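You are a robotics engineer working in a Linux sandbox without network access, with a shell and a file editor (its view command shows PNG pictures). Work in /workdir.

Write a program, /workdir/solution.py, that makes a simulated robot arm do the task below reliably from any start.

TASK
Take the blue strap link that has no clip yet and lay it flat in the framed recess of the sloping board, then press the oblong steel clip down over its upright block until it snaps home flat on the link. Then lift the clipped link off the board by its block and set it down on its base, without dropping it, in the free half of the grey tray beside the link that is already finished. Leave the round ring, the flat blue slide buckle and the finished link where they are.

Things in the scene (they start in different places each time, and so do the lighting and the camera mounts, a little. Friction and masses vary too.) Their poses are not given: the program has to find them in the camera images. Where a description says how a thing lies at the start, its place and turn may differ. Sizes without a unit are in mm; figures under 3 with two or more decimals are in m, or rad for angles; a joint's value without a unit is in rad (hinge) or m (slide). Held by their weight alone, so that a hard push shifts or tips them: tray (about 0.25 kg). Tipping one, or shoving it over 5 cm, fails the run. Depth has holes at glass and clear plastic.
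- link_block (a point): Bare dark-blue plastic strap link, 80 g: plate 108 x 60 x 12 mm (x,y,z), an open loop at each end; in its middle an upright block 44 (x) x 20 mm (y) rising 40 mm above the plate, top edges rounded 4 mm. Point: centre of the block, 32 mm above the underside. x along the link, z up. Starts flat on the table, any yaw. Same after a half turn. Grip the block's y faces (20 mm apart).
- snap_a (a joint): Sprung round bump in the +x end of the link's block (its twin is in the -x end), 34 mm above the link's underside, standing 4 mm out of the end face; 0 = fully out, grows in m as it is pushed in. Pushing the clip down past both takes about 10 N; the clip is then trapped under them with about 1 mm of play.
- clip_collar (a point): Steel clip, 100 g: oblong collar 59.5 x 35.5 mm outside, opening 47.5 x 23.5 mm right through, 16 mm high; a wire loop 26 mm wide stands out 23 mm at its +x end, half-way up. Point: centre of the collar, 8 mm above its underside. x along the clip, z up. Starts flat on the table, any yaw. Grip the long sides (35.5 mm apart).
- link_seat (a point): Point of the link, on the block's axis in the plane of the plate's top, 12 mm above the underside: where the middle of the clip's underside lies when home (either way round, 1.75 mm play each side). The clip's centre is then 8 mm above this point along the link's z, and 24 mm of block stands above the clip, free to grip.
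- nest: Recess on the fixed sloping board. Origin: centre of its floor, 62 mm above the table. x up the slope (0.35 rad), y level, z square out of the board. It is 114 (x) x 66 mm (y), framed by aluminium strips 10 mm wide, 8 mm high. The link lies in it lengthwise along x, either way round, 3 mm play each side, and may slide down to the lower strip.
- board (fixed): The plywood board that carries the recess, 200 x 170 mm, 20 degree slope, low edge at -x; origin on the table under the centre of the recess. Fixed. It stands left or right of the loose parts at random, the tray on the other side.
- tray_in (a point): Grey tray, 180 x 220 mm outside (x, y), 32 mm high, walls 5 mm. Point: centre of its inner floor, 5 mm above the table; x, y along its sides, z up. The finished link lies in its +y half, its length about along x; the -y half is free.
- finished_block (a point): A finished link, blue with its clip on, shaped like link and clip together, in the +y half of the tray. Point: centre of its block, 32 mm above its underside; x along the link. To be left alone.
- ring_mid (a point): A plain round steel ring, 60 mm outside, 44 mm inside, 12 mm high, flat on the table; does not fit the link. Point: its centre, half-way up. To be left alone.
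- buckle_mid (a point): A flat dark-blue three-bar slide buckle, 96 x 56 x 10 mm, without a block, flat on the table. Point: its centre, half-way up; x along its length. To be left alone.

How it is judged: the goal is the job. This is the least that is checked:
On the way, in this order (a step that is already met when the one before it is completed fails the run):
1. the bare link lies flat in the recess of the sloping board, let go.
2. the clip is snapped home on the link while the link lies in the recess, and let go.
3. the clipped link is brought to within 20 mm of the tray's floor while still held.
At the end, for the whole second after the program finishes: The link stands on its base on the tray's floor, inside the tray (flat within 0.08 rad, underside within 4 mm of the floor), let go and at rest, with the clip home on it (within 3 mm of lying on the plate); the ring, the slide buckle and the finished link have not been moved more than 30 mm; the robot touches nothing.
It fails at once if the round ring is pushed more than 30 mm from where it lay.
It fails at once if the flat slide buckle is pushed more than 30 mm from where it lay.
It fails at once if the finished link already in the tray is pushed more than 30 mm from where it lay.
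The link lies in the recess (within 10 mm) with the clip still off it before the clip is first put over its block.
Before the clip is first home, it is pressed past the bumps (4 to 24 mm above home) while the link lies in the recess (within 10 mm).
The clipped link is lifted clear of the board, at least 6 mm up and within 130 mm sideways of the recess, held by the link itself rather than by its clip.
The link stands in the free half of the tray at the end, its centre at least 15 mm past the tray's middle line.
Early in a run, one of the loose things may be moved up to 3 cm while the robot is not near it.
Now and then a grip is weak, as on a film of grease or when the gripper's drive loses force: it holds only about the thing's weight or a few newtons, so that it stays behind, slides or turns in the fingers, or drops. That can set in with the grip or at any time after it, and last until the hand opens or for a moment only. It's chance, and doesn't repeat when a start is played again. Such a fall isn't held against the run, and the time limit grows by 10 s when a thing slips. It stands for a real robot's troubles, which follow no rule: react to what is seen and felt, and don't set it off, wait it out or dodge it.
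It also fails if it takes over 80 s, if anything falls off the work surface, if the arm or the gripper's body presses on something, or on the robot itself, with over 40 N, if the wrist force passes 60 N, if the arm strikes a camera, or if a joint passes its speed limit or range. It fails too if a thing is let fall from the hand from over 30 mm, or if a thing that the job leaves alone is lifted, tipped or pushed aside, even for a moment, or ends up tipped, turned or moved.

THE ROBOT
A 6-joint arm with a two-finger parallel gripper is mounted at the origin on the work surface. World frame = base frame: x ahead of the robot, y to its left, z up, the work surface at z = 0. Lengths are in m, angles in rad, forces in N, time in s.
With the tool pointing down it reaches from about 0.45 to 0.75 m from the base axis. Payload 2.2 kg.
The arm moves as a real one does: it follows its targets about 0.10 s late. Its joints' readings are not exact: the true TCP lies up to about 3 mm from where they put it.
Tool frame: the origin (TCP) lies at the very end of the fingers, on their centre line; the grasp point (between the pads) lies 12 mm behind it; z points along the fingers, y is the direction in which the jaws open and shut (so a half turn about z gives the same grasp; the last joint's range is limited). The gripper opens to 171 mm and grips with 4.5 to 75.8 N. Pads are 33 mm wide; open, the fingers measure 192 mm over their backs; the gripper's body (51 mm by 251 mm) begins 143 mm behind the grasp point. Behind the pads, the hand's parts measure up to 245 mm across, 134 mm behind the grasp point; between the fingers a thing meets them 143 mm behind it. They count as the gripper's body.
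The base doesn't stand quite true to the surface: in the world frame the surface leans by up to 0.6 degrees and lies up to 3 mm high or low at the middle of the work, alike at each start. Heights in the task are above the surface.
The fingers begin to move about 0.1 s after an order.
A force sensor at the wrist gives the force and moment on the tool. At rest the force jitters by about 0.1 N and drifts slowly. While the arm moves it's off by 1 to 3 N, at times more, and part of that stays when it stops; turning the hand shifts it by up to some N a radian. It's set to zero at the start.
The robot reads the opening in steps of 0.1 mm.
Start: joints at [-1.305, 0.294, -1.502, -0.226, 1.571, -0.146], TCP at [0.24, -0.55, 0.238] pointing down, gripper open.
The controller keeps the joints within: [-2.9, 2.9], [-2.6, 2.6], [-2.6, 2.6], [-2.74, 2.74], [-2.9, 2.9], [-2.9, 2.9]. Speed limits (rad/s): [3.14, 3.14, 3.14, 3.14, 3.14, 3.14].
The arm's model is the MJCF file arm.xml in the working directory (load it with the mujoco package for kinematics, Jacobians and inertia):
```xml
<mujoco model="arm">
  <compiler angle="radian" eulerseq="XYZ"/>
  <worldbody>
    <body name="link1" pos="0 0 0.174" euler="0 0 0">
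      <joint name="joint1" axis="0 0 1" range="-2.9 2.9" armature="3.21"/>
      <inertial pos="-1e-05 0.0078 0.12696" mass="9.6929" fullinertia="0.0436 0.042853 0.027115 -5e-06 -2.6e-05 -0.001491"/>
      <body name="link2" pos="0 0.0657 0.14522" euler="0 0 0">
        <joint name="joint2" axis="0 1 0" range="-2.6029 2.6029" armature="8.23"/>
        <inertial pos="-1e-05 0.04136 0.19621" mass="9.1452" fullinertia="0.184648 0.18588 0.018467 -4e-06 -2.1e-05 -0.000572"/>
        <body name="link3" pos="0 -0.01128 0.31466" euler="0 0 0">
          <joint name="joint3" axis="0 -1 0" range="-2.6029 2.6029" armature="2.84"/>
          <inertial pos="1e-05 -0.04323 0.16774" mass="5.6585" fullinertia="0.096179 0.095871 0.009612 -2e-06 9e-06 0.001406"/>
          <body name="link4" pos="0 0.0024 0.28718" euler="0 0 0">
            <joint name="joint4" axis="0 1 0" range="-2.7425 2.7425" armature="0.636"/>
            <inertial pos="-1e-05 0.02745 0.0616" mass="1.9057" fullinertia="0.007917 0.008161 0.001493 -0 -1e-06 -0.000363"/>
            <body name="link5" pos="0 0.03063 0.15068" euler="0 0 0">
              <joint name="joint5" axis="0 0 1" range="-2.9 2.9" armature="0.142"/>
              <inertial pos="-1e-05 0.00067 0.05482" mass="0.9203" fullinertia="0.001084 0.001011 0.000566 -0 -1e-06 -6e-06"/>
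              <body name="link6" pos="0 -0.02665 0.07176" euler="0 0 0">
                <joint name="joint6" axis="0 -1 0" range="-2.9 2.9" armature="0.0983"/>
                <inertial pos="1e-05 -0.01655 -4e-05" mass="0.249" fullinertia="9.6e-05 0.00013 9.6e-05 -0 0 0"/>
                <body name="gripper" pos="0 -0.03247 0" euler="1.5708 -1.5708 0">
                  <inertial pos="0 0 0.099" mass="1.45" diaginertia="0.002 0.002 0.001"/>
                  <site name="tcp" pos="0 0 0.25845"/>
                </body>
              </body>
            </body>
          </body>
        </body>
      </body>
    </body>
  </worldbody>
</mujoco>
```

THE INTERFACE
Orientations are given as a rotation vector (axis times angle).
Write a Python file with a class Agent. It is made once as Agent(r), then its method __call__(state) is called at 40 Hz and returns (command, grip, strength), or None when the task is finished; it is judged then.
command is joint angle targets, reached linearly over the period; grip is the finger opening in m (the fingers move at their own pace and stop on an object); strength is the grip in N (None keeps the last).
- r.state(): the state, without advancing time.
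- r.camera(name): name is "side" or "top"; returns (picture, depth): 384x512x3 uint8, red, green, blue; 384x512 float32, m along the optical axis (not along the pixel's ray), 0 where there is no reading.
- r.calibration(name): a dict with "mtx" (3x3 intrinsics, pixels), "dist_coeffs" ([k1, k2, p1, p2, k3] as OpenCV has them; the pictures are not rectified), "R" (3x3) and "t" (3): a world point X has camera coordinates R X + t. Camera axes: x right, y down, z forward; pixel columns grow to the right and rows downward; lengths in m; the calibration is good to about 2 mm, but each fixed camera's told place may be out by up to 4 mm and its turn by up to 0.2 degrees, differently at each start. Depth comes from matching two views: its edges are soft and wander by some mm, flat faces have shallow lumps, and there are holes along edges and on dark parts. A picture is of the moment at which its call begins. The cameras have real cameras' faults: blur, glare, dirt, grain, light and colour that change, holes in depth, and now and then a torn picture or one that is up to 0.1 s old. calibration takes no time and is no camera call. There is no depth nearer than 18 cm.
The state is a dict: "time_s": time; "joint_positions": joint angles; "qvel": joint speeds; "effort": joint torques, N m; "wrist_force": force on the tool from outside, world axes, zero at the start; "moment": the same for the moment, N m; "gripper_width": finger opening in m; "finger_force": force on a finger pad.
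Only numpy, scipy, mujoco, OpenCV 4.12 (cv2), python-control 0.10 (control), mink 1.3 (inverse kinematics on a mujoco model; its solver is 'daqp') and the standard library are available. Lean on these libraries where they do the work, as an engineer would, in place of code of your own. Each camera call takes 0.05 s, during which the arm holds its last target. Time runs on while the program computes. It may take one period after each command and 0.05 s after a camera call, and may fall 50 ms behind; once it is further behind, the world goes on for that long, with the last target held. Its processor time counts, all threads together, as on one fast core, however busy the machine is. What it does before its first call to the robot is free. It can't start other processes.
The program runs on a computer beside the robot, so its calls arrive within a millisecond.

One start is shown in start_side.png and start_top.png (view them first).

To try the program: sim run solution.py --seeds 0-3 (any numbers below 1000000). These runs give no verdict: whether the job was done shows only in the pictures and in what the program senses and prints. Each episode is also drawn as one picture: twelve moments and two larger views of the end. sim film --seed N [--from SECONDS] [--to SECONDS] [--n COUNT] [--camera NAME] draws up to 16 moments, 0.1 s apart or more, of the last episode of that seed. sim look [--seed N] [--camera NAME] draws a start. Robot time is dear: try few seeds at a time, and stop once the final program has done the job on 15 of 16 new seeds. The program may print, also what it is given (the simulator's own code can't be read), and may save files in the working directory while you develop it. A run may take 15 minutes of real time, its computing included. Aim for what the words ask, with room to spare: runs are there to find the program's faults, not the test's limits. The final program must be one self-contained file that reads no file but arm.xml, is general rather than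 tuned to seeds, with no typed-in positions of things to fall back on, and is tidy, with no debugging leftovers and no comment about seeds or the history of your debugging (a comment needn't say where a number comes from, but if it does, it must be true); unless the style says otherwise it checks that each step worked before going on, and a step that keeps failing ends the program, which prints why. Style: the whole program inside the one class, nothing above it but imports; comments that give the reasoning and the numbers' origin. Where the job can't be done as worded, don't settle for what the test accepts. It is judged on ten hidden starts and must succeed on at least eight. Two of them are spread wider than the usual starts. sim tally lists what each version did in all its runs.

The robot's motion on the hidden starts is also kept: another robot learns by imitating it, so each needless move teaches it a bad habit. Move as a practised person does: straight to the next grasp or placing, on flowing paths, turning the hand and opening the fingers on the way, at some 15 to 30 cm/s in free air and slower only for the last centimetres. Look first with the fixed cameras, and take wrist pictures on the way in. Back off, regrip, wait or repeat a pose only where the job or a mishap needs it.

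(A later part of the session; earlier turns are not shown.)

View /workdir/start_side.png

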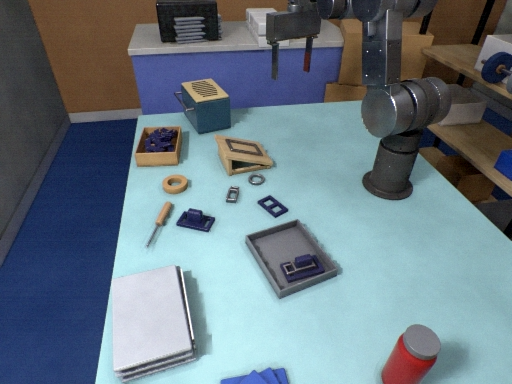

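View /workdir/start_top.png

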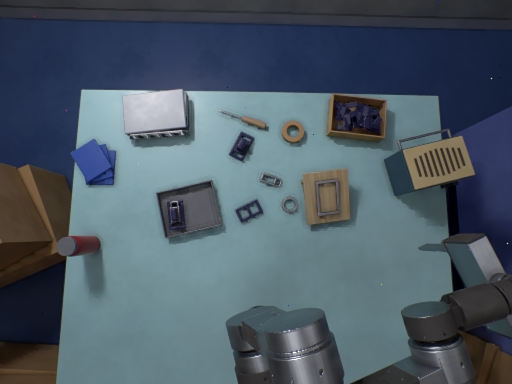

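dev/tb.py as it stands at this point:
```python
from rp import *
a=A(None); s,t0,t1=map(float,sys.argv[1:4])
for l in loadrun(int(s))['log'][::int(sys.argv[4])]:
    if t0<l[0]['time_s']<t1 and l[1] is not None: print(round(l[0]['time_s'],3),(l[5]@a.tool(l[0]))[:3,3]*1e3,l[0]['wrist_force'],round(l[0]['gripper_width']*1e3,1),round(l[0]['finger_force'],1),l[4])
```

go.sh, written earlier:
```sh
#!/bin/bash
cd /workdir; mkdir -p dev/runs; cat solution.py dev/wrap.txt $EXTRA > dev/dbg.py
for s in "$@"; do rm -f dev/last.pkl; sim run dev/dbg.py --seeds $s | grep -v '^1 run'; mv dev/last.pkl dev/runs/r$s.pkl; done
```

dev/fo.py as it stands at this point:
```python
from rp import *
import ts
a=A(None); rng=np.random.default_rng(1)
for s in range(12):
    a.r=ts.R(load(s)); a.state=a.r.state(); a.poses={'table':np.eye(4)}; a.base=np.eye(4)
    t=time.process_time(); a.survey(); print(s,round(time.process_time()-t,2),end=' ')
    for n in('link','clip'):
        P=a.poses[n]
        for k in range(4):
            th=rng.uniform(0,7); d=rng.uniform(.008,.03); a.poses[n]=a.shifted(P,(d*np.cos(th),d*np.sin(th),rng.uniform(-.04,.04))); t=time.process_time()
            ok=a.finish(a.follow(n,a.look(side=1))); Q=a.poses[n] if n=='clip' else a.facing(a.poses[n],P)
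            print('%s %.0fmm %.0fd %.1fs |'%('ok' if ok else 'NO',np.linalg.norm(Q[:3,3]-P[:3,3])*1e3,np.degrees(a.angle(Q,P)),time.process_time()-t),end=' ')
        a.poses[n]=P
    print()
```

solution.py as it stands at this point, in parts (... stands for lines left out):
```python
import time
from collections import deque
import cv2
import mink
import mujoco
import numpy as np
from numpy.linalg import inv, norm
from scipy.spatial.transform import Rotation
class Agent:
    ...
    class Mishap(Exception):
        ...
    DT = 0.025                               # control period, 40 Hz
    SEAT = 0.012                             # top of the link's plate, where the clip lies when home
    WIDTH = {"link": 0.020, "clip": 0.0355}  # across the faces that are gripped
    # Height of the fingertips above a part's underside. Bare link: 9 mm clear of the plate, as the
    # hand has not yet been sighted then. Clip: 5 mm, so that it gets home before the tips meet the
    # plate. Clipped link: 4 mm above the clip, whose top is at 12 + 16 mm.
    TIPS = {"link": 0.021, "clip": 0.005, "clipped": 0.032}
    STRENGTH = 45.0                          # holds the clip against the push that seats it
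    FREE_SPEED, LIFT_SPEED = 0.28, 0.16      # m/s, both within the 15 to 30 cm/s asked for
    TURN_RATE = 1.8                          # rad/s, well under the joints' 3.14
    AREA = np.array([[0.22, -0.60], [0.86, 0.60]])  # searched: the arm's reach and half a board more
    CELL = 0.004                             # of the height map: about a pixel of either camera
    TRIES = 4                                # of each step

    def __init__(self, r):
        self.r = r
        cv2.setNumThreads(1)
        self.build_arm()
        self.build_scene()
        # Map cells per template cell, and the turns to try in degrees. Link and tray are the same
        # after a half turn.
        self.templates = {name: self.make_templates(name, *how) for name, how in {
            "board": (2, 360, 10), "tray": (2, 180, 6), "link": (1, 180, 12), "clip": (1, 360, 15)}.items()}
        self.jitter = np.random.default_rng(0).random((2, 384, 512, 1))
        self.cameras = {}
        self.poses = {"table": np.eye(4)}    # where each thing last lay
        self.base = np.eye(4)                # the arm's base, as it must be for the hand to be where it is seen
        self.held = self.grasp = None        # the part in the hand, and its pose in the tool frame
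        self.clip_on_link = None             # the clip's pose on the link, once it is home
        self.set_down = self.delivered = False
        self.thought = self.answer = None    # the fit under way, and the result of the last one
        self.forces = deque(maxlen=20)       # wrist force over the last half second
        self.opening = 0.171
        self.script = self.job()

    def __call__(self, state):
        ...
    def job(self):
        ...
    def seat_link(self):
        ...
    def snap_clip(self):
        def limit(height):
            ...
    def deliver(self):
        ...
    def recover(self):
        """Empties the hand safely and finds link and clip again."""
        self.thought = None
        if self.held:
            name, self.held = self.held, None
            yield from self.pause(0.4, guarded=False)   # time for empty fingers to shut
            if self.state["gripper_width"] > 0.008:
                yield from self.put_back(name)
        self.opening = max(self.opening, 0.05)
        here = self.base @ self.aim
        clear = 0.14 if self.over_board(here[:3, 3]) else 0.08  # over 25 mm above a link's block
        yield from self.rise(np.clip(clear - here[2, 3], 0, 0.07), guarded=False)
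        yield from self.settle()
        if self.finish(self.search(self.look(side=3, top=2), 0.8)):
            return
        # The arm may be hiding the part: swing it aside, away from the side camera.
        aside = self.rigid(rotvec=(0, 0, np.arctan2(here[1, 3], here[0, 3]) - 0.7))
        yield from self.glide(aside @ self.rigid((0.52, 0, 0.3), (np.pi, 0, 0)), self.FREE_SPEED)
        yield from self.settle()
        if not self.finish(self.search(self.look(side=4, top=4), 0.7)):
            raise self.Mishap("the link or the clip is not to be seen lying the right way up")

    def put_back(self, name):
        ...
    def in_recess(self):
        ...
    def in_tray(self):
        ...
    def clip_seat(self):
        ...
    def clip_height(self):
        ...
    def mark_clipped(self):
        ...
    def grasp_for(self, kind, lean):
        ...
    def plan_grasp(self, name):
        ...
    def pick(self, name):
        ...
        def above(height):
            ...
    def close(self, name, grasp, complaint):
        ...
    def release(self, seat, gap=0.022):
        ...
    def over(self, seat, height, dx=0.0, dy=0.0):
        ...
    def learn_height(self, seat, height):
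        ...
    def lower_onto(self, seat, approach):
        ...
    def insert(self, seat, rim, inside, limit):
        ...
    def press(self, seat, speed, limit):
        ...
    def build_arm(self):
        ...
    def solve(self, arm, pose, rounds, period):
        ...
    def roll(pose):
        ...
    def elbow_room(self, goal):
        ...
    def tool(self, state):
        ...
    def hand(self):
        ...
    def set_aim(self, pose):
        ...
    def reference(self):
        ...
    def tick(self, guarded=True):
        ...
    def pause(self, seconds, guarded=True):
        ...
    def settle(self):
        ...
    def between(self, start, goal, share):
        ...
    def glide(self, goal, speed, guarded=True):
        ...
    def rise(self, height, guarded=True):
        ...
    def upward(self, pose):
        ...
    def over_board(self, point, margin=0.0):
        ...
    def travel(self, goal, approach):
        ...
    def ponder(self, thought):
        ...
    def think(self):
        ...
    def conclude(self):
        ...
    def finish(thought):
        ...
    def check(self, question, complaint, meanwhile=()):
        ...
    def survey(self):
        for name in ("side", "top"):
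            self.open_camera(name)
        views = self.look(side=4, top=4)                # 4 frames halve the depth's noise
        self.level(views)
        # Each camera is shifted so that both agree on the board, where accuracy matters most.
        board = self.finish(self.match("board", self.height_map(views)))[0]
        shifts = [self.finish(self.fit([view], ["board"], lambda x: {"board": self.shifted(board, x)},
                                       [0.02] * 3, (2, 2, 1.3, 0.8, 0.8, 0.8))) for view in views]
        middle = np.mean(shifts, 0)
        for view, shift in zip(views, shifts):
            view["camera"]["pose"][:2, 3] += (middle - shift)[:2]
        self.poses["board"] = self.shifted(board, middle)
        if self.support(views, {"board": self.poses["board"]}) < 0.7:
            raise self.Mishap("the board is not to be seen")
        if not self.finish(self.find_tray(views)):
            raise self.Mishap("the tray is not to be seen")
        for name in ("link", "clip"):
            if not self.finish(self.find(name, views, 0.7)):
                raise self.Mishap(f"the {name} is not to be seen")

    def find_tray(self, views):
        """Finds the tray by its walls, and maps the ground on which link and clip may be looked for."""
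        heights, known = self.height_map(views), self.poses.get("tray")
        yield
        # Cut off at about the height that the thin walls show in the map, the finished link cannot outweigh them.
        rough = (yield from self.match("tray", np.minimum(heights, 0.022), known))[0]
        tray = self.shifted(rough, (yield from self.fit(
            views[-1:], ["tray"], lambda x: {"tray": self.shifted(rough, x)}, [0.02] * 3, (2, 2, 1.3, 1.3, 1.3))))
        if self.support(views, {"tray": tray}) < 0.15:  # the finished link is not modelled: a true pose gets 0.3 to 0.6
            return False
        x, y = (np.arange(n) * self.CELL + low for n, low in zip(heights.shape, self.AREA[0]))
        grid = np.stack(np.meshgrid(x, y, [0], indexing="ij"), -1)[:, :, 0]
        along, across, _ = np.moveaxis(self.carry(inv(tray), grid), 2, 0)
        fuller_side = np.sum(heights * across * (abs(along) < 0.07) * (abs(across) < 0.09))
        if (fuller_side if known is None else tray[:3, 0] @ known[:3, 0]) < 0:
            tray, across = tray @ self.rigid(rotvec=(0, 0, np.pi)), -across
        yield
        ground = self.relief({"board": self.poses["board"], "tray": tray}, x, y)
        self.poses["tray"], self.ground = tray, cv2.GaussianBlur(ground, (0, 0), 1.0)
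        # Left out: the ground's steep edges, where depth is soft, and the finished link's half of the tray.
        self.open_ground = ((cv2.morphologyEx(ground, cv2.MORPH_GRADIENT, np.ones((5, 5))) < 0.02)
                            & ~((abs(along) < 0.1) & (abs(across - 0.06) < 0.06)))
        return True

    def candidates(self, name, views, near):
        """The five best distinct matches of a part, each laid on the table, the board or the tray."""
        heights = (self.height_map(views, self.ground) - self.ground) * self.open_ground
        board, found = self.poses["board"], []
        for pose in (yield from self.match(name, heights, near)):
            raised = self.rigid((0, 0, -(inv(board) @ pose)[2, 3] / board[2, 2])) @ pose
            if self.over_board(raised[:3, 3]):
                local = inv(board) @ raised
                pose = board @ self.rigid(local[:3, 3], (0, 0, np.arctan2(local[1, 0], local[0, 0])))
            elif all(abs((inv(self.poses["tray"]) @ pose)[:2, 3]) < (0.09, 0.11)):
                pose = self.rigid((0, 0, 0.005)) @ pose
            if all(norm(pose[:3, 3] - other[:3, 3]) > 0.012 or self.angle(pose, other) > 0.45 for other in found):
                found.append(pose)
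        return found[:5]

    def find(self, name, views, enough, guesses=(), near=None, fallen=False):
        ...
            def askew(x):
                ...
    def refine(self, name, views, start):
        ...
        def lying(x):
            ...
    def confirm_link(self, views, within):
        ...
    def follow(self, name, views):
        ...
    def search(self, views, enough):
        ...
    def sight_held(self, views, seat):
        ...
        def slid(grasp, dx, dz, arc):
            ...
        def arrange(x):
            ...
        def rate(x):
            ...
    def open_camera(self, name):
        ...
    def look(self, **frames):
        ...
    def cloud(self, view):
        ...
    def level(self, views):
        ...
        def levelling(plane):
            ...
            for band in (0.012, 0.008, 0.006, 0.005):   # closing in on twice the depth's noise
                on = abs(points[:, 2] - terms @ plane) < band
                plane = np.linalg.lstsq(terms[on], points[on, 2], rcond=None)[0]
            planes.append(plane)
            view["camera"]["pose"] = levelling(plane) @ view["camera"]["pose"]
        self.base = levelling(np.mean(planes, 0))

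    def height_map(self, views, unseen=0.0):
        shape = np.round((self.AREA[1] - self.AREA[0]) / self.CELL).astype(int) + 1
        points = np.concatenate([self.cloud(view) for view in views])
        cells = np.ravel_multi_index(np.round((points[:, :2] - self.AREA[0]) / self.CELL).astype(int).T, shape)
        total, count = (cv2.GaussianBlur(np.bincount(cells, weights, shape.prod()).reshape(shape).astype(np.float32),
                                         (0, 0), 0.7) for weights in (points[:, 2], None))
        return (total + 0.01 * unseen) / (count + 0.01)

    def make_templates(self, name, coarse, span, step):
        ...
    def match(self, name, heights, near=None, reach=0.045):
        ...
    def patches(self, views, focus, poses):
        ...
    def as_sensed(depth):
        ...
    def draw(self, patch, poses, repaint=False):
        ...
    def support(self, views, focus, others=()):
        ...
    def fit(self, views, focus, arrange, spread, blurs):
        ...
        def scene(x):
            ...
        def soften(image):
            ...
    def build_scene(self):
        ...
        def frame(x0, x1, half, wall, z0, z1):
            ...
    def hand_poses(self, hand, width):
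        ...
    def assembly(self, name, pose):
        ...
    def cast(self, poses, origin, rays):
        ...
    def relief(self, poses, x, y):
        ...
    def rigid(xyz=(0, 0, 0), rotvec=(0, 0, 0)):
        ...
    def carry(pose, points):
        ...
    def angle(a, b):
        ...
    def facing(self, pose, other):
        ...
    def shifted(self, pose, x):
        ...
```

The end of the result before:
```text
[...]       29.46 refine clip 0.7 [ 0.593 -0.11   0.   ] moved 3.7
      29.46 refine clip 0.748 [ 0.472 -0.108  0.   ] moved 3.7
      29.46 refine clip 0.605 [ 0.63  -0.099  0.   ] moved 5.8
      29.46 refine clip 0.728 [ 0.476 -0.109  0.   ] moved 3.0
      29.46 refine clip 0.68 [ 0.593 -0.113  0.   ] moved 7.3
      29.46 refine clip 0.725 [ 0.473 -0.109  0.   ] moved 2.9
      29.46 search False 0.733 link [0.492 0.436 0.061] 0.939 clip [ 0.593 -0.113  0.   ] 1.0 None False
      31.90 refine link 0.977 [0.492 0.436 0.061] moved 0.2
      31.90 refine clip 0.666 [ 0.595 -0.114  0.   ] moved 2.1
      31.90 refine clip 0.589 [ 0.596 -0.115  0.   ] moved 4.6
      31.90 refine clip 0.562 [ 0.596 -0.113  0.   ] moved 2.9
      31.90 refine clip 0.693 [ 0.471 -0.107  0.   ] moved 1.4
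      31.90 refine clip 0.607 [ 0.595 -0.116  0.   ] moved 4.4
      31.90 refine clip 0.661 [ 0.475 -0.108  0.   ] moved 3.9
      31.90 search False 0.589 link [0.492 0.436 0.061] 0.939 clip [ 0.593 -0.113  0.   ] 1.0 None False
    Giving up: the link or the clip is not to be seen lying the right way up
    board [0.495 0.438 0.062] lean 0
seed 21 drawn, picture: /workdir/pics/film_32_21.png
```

```bash
cd /workdir; sim film --seed 20 --from 5.3 --to 6.5 --n 8; sim film --seed 21 --from 21.8 --to 23.0 --n 8
```

View /workdir/pics/film_31_20.png

View /workdir/pics/film_32_21.png

```text
picture: /workdir/pics/part_0_20.png
picture: /workdir/pics/part_1_21.png
```

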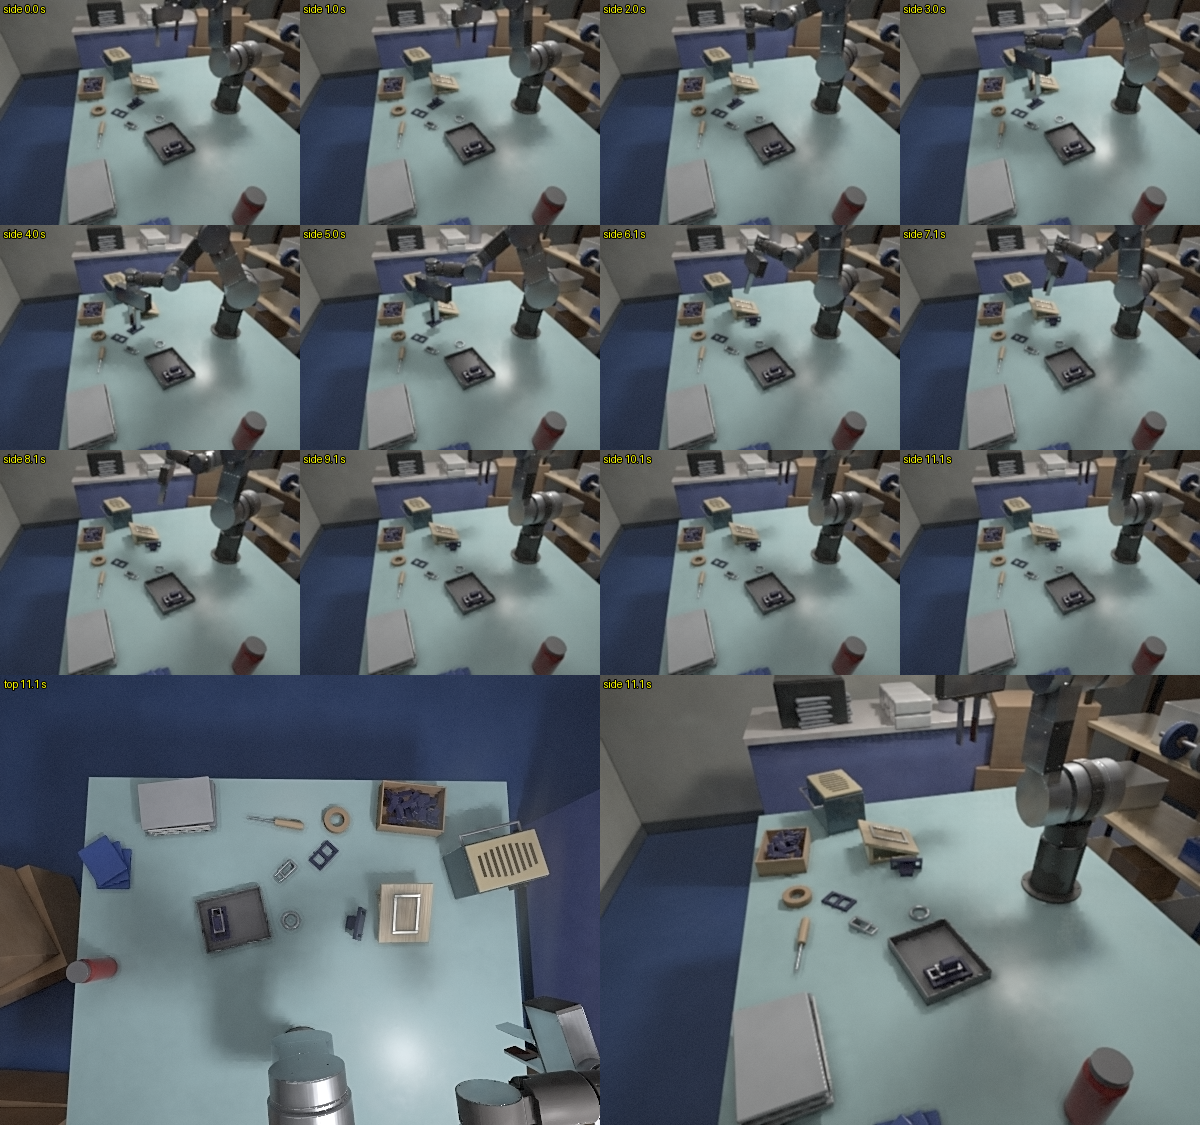

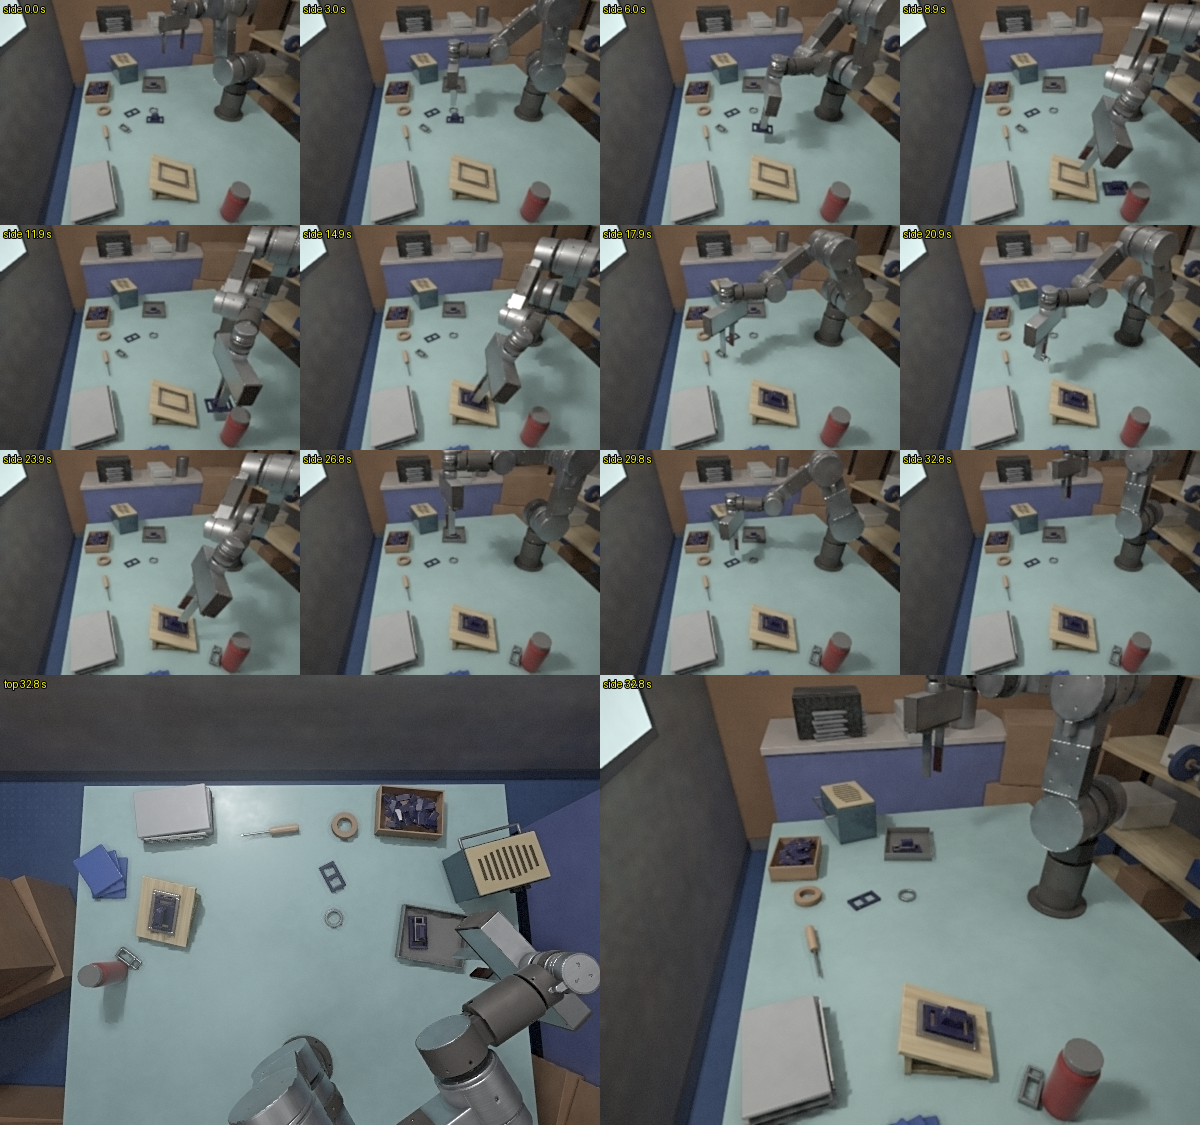

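```bash
cd /workdir; python - <<'E'
s=open('solution.py').read()
s=s.replace('''    AREA = np.array([[0.22, -0.60], [0.86, 0.60]])  # searched: the arm's reach and half a board more''','''    AREA = np.array([[0.22, -0.66], [0.86, 0.66]])  # searched: the arm's reach and half a board more''')
s=s.replace('''                raise self.Mishap(f"the {name} is not to be seen")

    def find_tray''','''                raise self.Mishap(f"the {name} is not to be seen")
        # All else that stands on the table is left out of later searches, lest it be taken for a lost part.
        heights = self.height_map(views, self.ground) - self.ground
        ours = self.relief({name: self.poses[name] for name in ("link", "clip")}, *self.map_axes()) > 0.002
        others = (heights > 0.005) & (cv2.dilate(ours.astype(np.uint8), np.ones((7, 7))) == 0)
        self.vacant = cv2.dilate(others.astype(np.uint8), np.ones((2, 2))) == 0

    def find_tray''')
s=s.replace('''        x, y = (np.arange(n) * self.CELL + low for n, low in zip(heights.shape, self.AREA[0]))
''','''        x, y = self.map_axes()
''')
s=s.replace('''    def height_map(self, views, unseen=0.0):
        shape = np.round((self.AREA[1] - self.AREA[0]) / self.CELL).astype(int) + 1
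''','''    def map_axes(self):
        return [np.arange(low, high + self.CELL / 2, self.CELL) for low, high in self.AREA.T]

    def height_map(self, views, unseen=0.0):
        shape = np.array([len(axis) for axis in self.map_axes()])
''')
s=s.replace("- self.ground) * self.open_ground","- self.ground) * self.open_ground * self.vacant")
s=s.replace('''        self.base = np.eye(4)   ''','''        self.vacant = True                   # the map cells in which a part may be looked for
        self.base = np.eye(4)   ''')
s=s.replace("self.look(side=4, top=4), 0.7)","self.look(side=4, top=4), 0.75)")
open('solution.py','w').write(s)
s=open('dev/wrap.txt').read()
s=s.replace("'open_ground')","'open_ground','vacant')").replace("{k:x for k,x in w.items() if k!='camera'}","{k:x for k,x in w.items() if k!='camera'}").replace("looks=s.looks,","looks=s.looks[:1]+s.looks[1:][-8:],")
open('dev/wrap.txt','w').write(s)
E
export OMP_NUM_THREADS=1 OPENBLAS_NUM_THREADS=1; sed -i "s/a.base=np.eye(4)$/a.base=np.eye(4); a.vacant=True/" dev/fo.py; python dev/fo.py | cut -c1-170; EXTRA=dev/iA.txt dev/go.sh 22 | grep -v refine
```

```text
0 0.85 ok 0mm 0d 0.2s | ok 0mm 0d 0.1s | ok 1mm 0d 0.1s | ok 0mm 0d 0.1s | ok 0mm 2d 0.2s | ok 0mm 0d 0.1s | ok 1mm 1d 0.1s | ok 1mm 2d 0.1s | 
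1 0.74 ok 0mm 1d 0.2s | ok 1mm 1d 0.2s | ok 1mm 1d 0.1s | ok 1mm 2d 0.2s | ok 1mm 1d 0.2s | ok 0mm 0d 0.2s | ok 0mm 0d 0.1s | ok 1mm 2d 0.2s | 
2 0.83 ok 1mm 2d 0.1s | ok 1mm 1d 0.1s | ok 1mm 1d 0.1s | ok 1mm 2d 0.1s | ok 1mm 0d 0.1s | ok 3mm 4d 0.1s | ok 1mm 1d 0.1s | ok 1mm 2d 0.1s | 
3 0.72 ok 0mm 1d 0.1s | ok 0mm 1d 0.1s | ok 0mm 1d 0.1s | ok 0mm 0d 0.1s | ok 1mm 1d 0.1s | ok 1mm 1d 0.1s | ok 0mm 1d 0.1s | ok 0mm 2d 0.1s | 
4 0.83 ok 1mm 0d 0.1s | ok 1mm 0d 0.1s | ok 1mm 1d 0.2s | ok 1mm 1d 0.1s | ok 1mm 1d 0.1s | ok 1mm 3d 0.1s | ok 1mm 2d 0.1s | ok 2mm 3d 0.1s | 
5 1.13 ok 0mm 0d 0.1s | ok 1mm 1d 0.1s | ok 0mm 1d 0.1s | ok 1mm 1d 0.1s | ok 2mm 1d 0.1s | ok 1mm 0d 0.1s | ok 1mm 3d 0.1s | ok 1mm 4d 0.1s | 
6 0.78 ok 1mm 1d 0.1s | ok 2mm 2d 0.1s | ok 1mm 1d 0.1s | ok 1mm 0d 0.1s | ok 2mm 6d 0.1s | ok 1mm 1d 0.1s | ok 2mm 0d 0.1s | ok 1mm 5d 0.1s | 
7 0.84 ok 1mm 0d 0.1s | ok 2mm 0d 0.1s | ok 1mm 0d 0.1s | ok 1mm 0d 0.2s | ok 1mm 3d 0.1s | ok 1mm 3d 0.1s | ok 1mm 1d 0.1s | ok 1mm 1d 0.2s | 
8 0.8 ok 1mm 0d 0.1s | ok 1mm 1d 0.1s | ok 1mm 1d 0.1s | ok 1mm 2d 0.1s | ok 1mm 3d 0.1s | ok 2mm 6d 0.1s | ok 1mm 3d 0.2s | ok 1mm 2d 0.1s | 
9 0.75 ok 3mm 1d 0.1s | ok 3mm 1d 0.1s | ok 2mm 1d 0.1s | ok 2mm 2d 0.1s | ok 2mm 0d 0.1s | ok 1mm 0d 0.1s | ok 1mm 2d 0.1s | ok 2mm 5d 0.2s | 
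10 0.79 ok 2mm 0d 0.1s | ok 1mm 1d 0.1s | ok 1mm 0d 0.1s | ok 1mm 0d 0.2s | ok 1mm 0d 0.1s | ok 1mm 1d 0.1s | ok 1mm 3d 0.1s | ok 2mm 4d 0.2s | 
11 1.08 ok 2mm 0d 0.1s | ok 2mm 1d 0.1s | ok 1mm 0d 0.1s | ok 1mm 0d 0.1s | ok 3mm 8d 0.1s | ok 1mm 3d 0.1s | ok 2mm 1d 0.3s | ok 3mm 4d 0.1s | 
seed 22: ran (14.34 s, 1.54 s of it while the program computed)
  peaks (forces smoothed over 0.04 s; joint_speed as a share of its limit): {'wrist_N': 4.29, 'joint_speed': 0.37}
  printed:
    4.7 s, seat_link: the grip on the link has gone weak
      5.69 search True 0.884 link [ 0.632 -0.159  0.   ] 1.0 clip [ 0.505 -0.001  0.   ] 1.0 None False
      8.82 INJECT drop link [ 0.576 -0.204  0.159]
    9.0 s, seat_link: the link slipped out of the fingers
      9.45 search False 0.098 link [ 0.632 -0.159  0.   ] 1.0 clip [ 0.505 -0.001  0.   ] 1.0 None False
      11.99 search False 0.022 link [ 0.632 -0.159  0.   ] 1.0 clip [ 0.505 -0.001  0.   ] 1.0 None False
    Giving up: the link or the clip is not to be seen lying the right way up
    board [ 0.485 -0.294  0.062] lean 0
seed 22 drawn, picture: /workdir/pics/film_33_22.png
```

```bash
cd /workdir; python dev/tb.py 22 4.4 5.7 2;  sim film --seed 22 --from 8.8 --to 9.6 --n 8
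```

View /workdir/pics/film_33_22.png

```text
4.442 [ 632.71 -160.55   21.39] [2.65 0.27 0.24] 24.9 0.0 None
4.492 [ 632.75 -160.58   21.42] [2.69 0.43 0.2 ] 19.8 45.0 None
4.542 [ 632.76 -160.59   21.42] [2.38 0.4  1.09] 19.8 45.0 link
4.592 [ 632.77 -160.59   21.41] [2.32 0.24 1.42] 19.8 45.0 link
4.642 [ 632.77 -160.59   21.42] [2.41 0.39 1.59] 19.8 45.0 link
4.692 [ 632.73 -160.56   21.41] [ 3.51 -0.04  1.04] 19.9 33.7 link
4.742 [ 631.77 -160.27   21.47] [ 2.87  0.15 -0.71] 19.9 6.6 None
4.792 [ 630.37 -159.75   22.46] [ 2.35  0.34 -1.92] 19.9 4.3 None
4.842 [ 629.87 -159.52   25.72] [ 2.01  0.86 -0.84] 19.9 4.1 None
4.892 [ 630.62 -159.76   31.11] [ 2.08  0.86 -0.6 ] 19.9 4.1 None
4.942 [ 631.98 -160.35   37.46] [ 3.19  1.2  -1.09] 19.9 4.1 None
4.992 [ 633.27 -160.9    43.39] [2.92 1.06 2.68] 18.4 3.6 None
5.042 [ 634.34 -161.3    48.12] [3.2  0.09 1.59] 7.4 0.0 None
5.092 [ 634.37 -161.36   50.31] [3.09 0.11 1.3 ] 2.5 0.0 None
5.142 [ 633.68 -161.15   50.36] [ 2.36 -0.01  0.88] 0.9 0.0 None
5.192 [ 632.77 -160.74   49.34] [ 2.09  0.12 -0.88] 0.5 0.0 None
5.242 [ 632.19 -160.52   48.83] [ 2.59  0.3  -0.79] 1.4 0.0 None
5.292 [ 632.03 -160.47   49.09] [ 3.18 -0.03 -0.26] 5.6 0.0 None
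5.342 [ 630.94 -160.09   49.42] [ 2.83 -0.03 -1.68] 11.2 0.0 None
5.392 [ 630.06 -159.72   51.51] [ 2.67  0.19 -1.66] 17.3 0.0 None
5.442 [ 630.42 -159.84   56.3 ] [ 2.62  0.85 -1.48] 23.6 0.0 None
5.492 [ 631.59 -160.35   62.9 ] [3.54 0.63 0.27] 29.8 0.0 None
5.542 [ 632.89 -160.89   69.83] [3.54 0.36 1.54] 36.2 0.0 None
5.592 [ 633.85 -161.24   75.75] [3.69 0.13 1.71] 42.5 0.0 None
5.642 [ 634.24 -161.41   79.77] [2.28 0.31 1.75] 47.4 0.0 None
5.692 [ 634.07 -161.38   81.64] [ 2.58 -0.31  1.39] 49.0 0.0 None
picture: /workdir/pics/part_2_22.png
```

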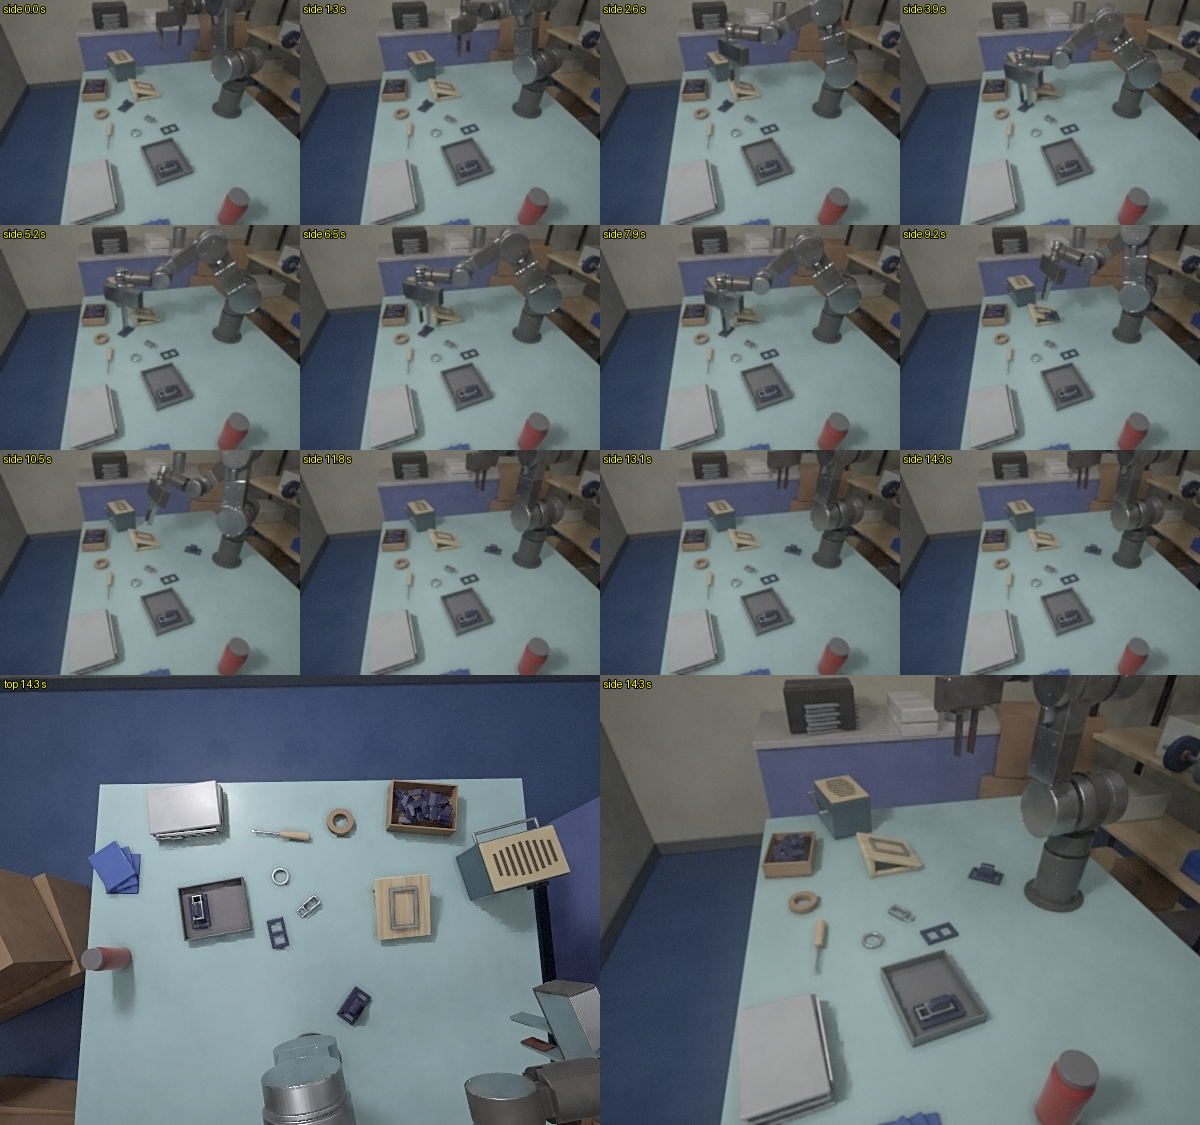

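```bash
cd /workdir; EXTRA=dev/iA.txt dev/go.sh 4 | grep -v refine
cat > dev/iC.txt <<'E'

_B2=Agent
class Agent(_B2):
    done=set(); weak=False
    def sight_held(s,v,seat):
        ok=yield from super().sight_held(v,seat)
        if s.held not in s.done:
            s.done.add(s.held); s.note('INJECT offset')
            if s.held=='link': s.base=s.rigid(seat[:3,1]*.005)@s.base
            else: s.grasp=s.rigid((.0065,0,0))@s.grasp
        return ok
    def release(s,seat,gap=.022):
        first=s.held=='link' and 'rel' not in s.done
        if first: s.done.add('rel')
        yield from super().release(seat,gap)
    def inject(s,o):
        if s.held=='clip' and 'clip' in s.done and 'weak' not in s.done and (inv(s.clip_seat())@s.hand()@s.grasp)[2,3]<.031: s.weak=True; s.done.add('weak'); s.note('INJECT stop short')
        return o
    def press(s,seat,speed,limit):
        if s.held=='clip' and 'short' not in s.done:
            h=yield from super().press(seat,speed,lambda h:limit(h) if h>.03 else 2.5)
            if h<.03: s.done.add('short'); return 0.
            return h
        return (yield from super().press(seat,speed,limit))
E
EXTRA=dev/iC.txt dev/go.sh 23
```

```text
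seed 4: ran (47.22 s, 1.67 s of it while the program computed)
  peaks (forces smoothed over 0.04 s; joint_speed as a share of its limit): {'wrist_N': 18.69, 'joint_speed': 0.56}
  printed:
      5.84 INJECT drop link [0.677 0.053 0.098]
    6.0 s, seat_link: the link slipped out of the fingers
      6.84 search False 0.575 link [0.647 0.143 0.   ] 1.0 clip [ 0.57  -0.119  0.   ] 1.0 None False
      9.49 search True 0.927 link [0.647 0.143 0.   ] 1.0 clip [ 0.57  -0.119  0.   ] 1.0 None False
      16.09 held link True 0.97 base [-2.  -0.3  0.1] slid [ 1.1  0.  -0.5] pitch 0.002
      17.27 pressed link [0.7 0.8 1.2]
    21.6 s, snap_clip: the grip on the clip has gone weak
      22.72 search True 0.923 link [0.552 0.417 0.061] 0.939 clip [ 0.57  -0.119  0.   ] 1.0 None False
      25.64 INJECT drop clip [ 0.562 -0.046  0.076]
    25.8 s, snap_clip: the clip slipped out of the fingers
      26.64 search True 0.799 link [0.552 0.417 0.061] 0.939 clip [0.553 0.058 0.   ] 1.0 None False
      32.69 held clip True 0.735 base [-0.2  0.  -0.3] slid [2.8 0.  5.7] pitch -0.009
      34.89 pressed clip [1.7 2.4 2.7]
      37.84 INJECT drop clipped [0.509 0.116 0.158]
    38.0 s, deliver: the link slipped out of the fingers
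      38.84 search True 0.927 link [0.593 0.01  0.   ] 1.0 clip [0.593 0.01  0.012] 1.0 0.0 True
      44.77 pressed link [ 1.1 -0.7  0.4]
    Done: the clipped link stands in the tray.
    board [0.554 0.416 0.062] lean 0
seed 4 drawn, picture: /workdir/pics/film_34_4.png
seed 23: ran (28.38 s, 1.81 s of it while the program computed)
  peaks (forces smoothed over 0.04 s; joint_speed as a share of its limit): {'wrist_N': 12.53, 'joint_speed': 0.62}
  printed:
      2.93 refine link 0.925 [ 0.62  -0.206  0.   ] moved 2.1
      8.53 held link True 0.966 base [-1.6 -1.9  3.9] slid [0.6 0.  3.4] pitch -0.008
      8.53 INJECT offset
      9.13 pressed link [0.1 0.7 9.6]
      10.08 pressed link [3.8 0.7 9.6]
      11.13 pressed link [-3.8  0.8  9.7]
      12.48 pressed link [0.2 4.2 1.9]
      12.88 refine link 0.828 [0.498 0.447 0.061] moved 4.5
      14.66 refine clip 0.712 [0.562 0.139 0.   ] moved 14.0
      14.71 refine clip 0.756 [0.562 0.137 0.   ] moved 1.7
      14.86 refine clip 0.76 [0.561 0.136 0.   ] moved 7.9
      14.91 refine clip 0.781 [0.562 0.137 0.   ] moved 5.5
      15.01 refine clip 0.626 [0.559 0.137 0.   ] moved 6.4
      15.11 refine clip 0.49 [0.56  0.136 0.   ] moved 9.0
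      15.21 refine clip 0.673 [0.56  0.139 0.   ] moved 2.7
      19.61 held clip True 0.825 base [-1.  -2.8  2. ] slid [2.7 0.  1.1] pitch -0.0
      19.61 INJECT offset
      20.81 INJECT stop short
      20.96 pressed clip [ 0.1 -0.1 26.4]
    22.2 s, snap_clip: the clip is not down on the link (fingers 35.3 mm apart)
      22.88 refine link 0.577 [0.499 0.449 0.061] moved 2.4
      22.88 refine link 0.575 [0.499 0.448 0.062] moved 1.8
      22.88 refine link 0.549 [0.497 0.448 0.061] moved 5.6
      22.88 refine link 0.555 [0.498 0.448 0.061] moved 5.8
      22.88 refine link 0.411 [0.499 0.447 0.061] moved 7.4
      22.88 refine link 0.326 [0.498 0.446 0.061] moved 7.0
      22.88 refine link 0.47 [0.502 0.448 0.062] moved 10.1
      22.88 search False 0.646 link [0.5   0.451 0.062] 0.939 clip [0.496 0.452 0.073] 0.939 2.7755575615628914e-17 False
      25.80 refine link 0.48 [0.498 0.449 0.061] moved 2.8
      25.80 refine link 0.471 [0.498 0.448 0.061] moved 3.3
      25.80 refine link 0.424 [0.493 0.448 0.059] moved 9.2
      25.80 refine link 0.415 [0.491 0.448 0.059] moved 7.4
      25.80 refine link 0.311 [0.493 0.447 0.059] moved 5.6
      25.80 refine link 0.241 [0.486 0.449 0.057] moved 2.8
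      25.80 refine link 0.101 [0.483 0.452 0.055] moved 2.9
      25.80 search False 0.63 link [0.5   0.451 0.062] 0.939 clip [0.496 0.452 0.073] 0.939 2.7755575615628914e-17 False
    Giving up: the link or the clip is not to be seen lying the right way up
    board [0.5   0.447 0.062] lean 0
seed 23 drawn, picture: /workdir/pics/film_35_23.png
```

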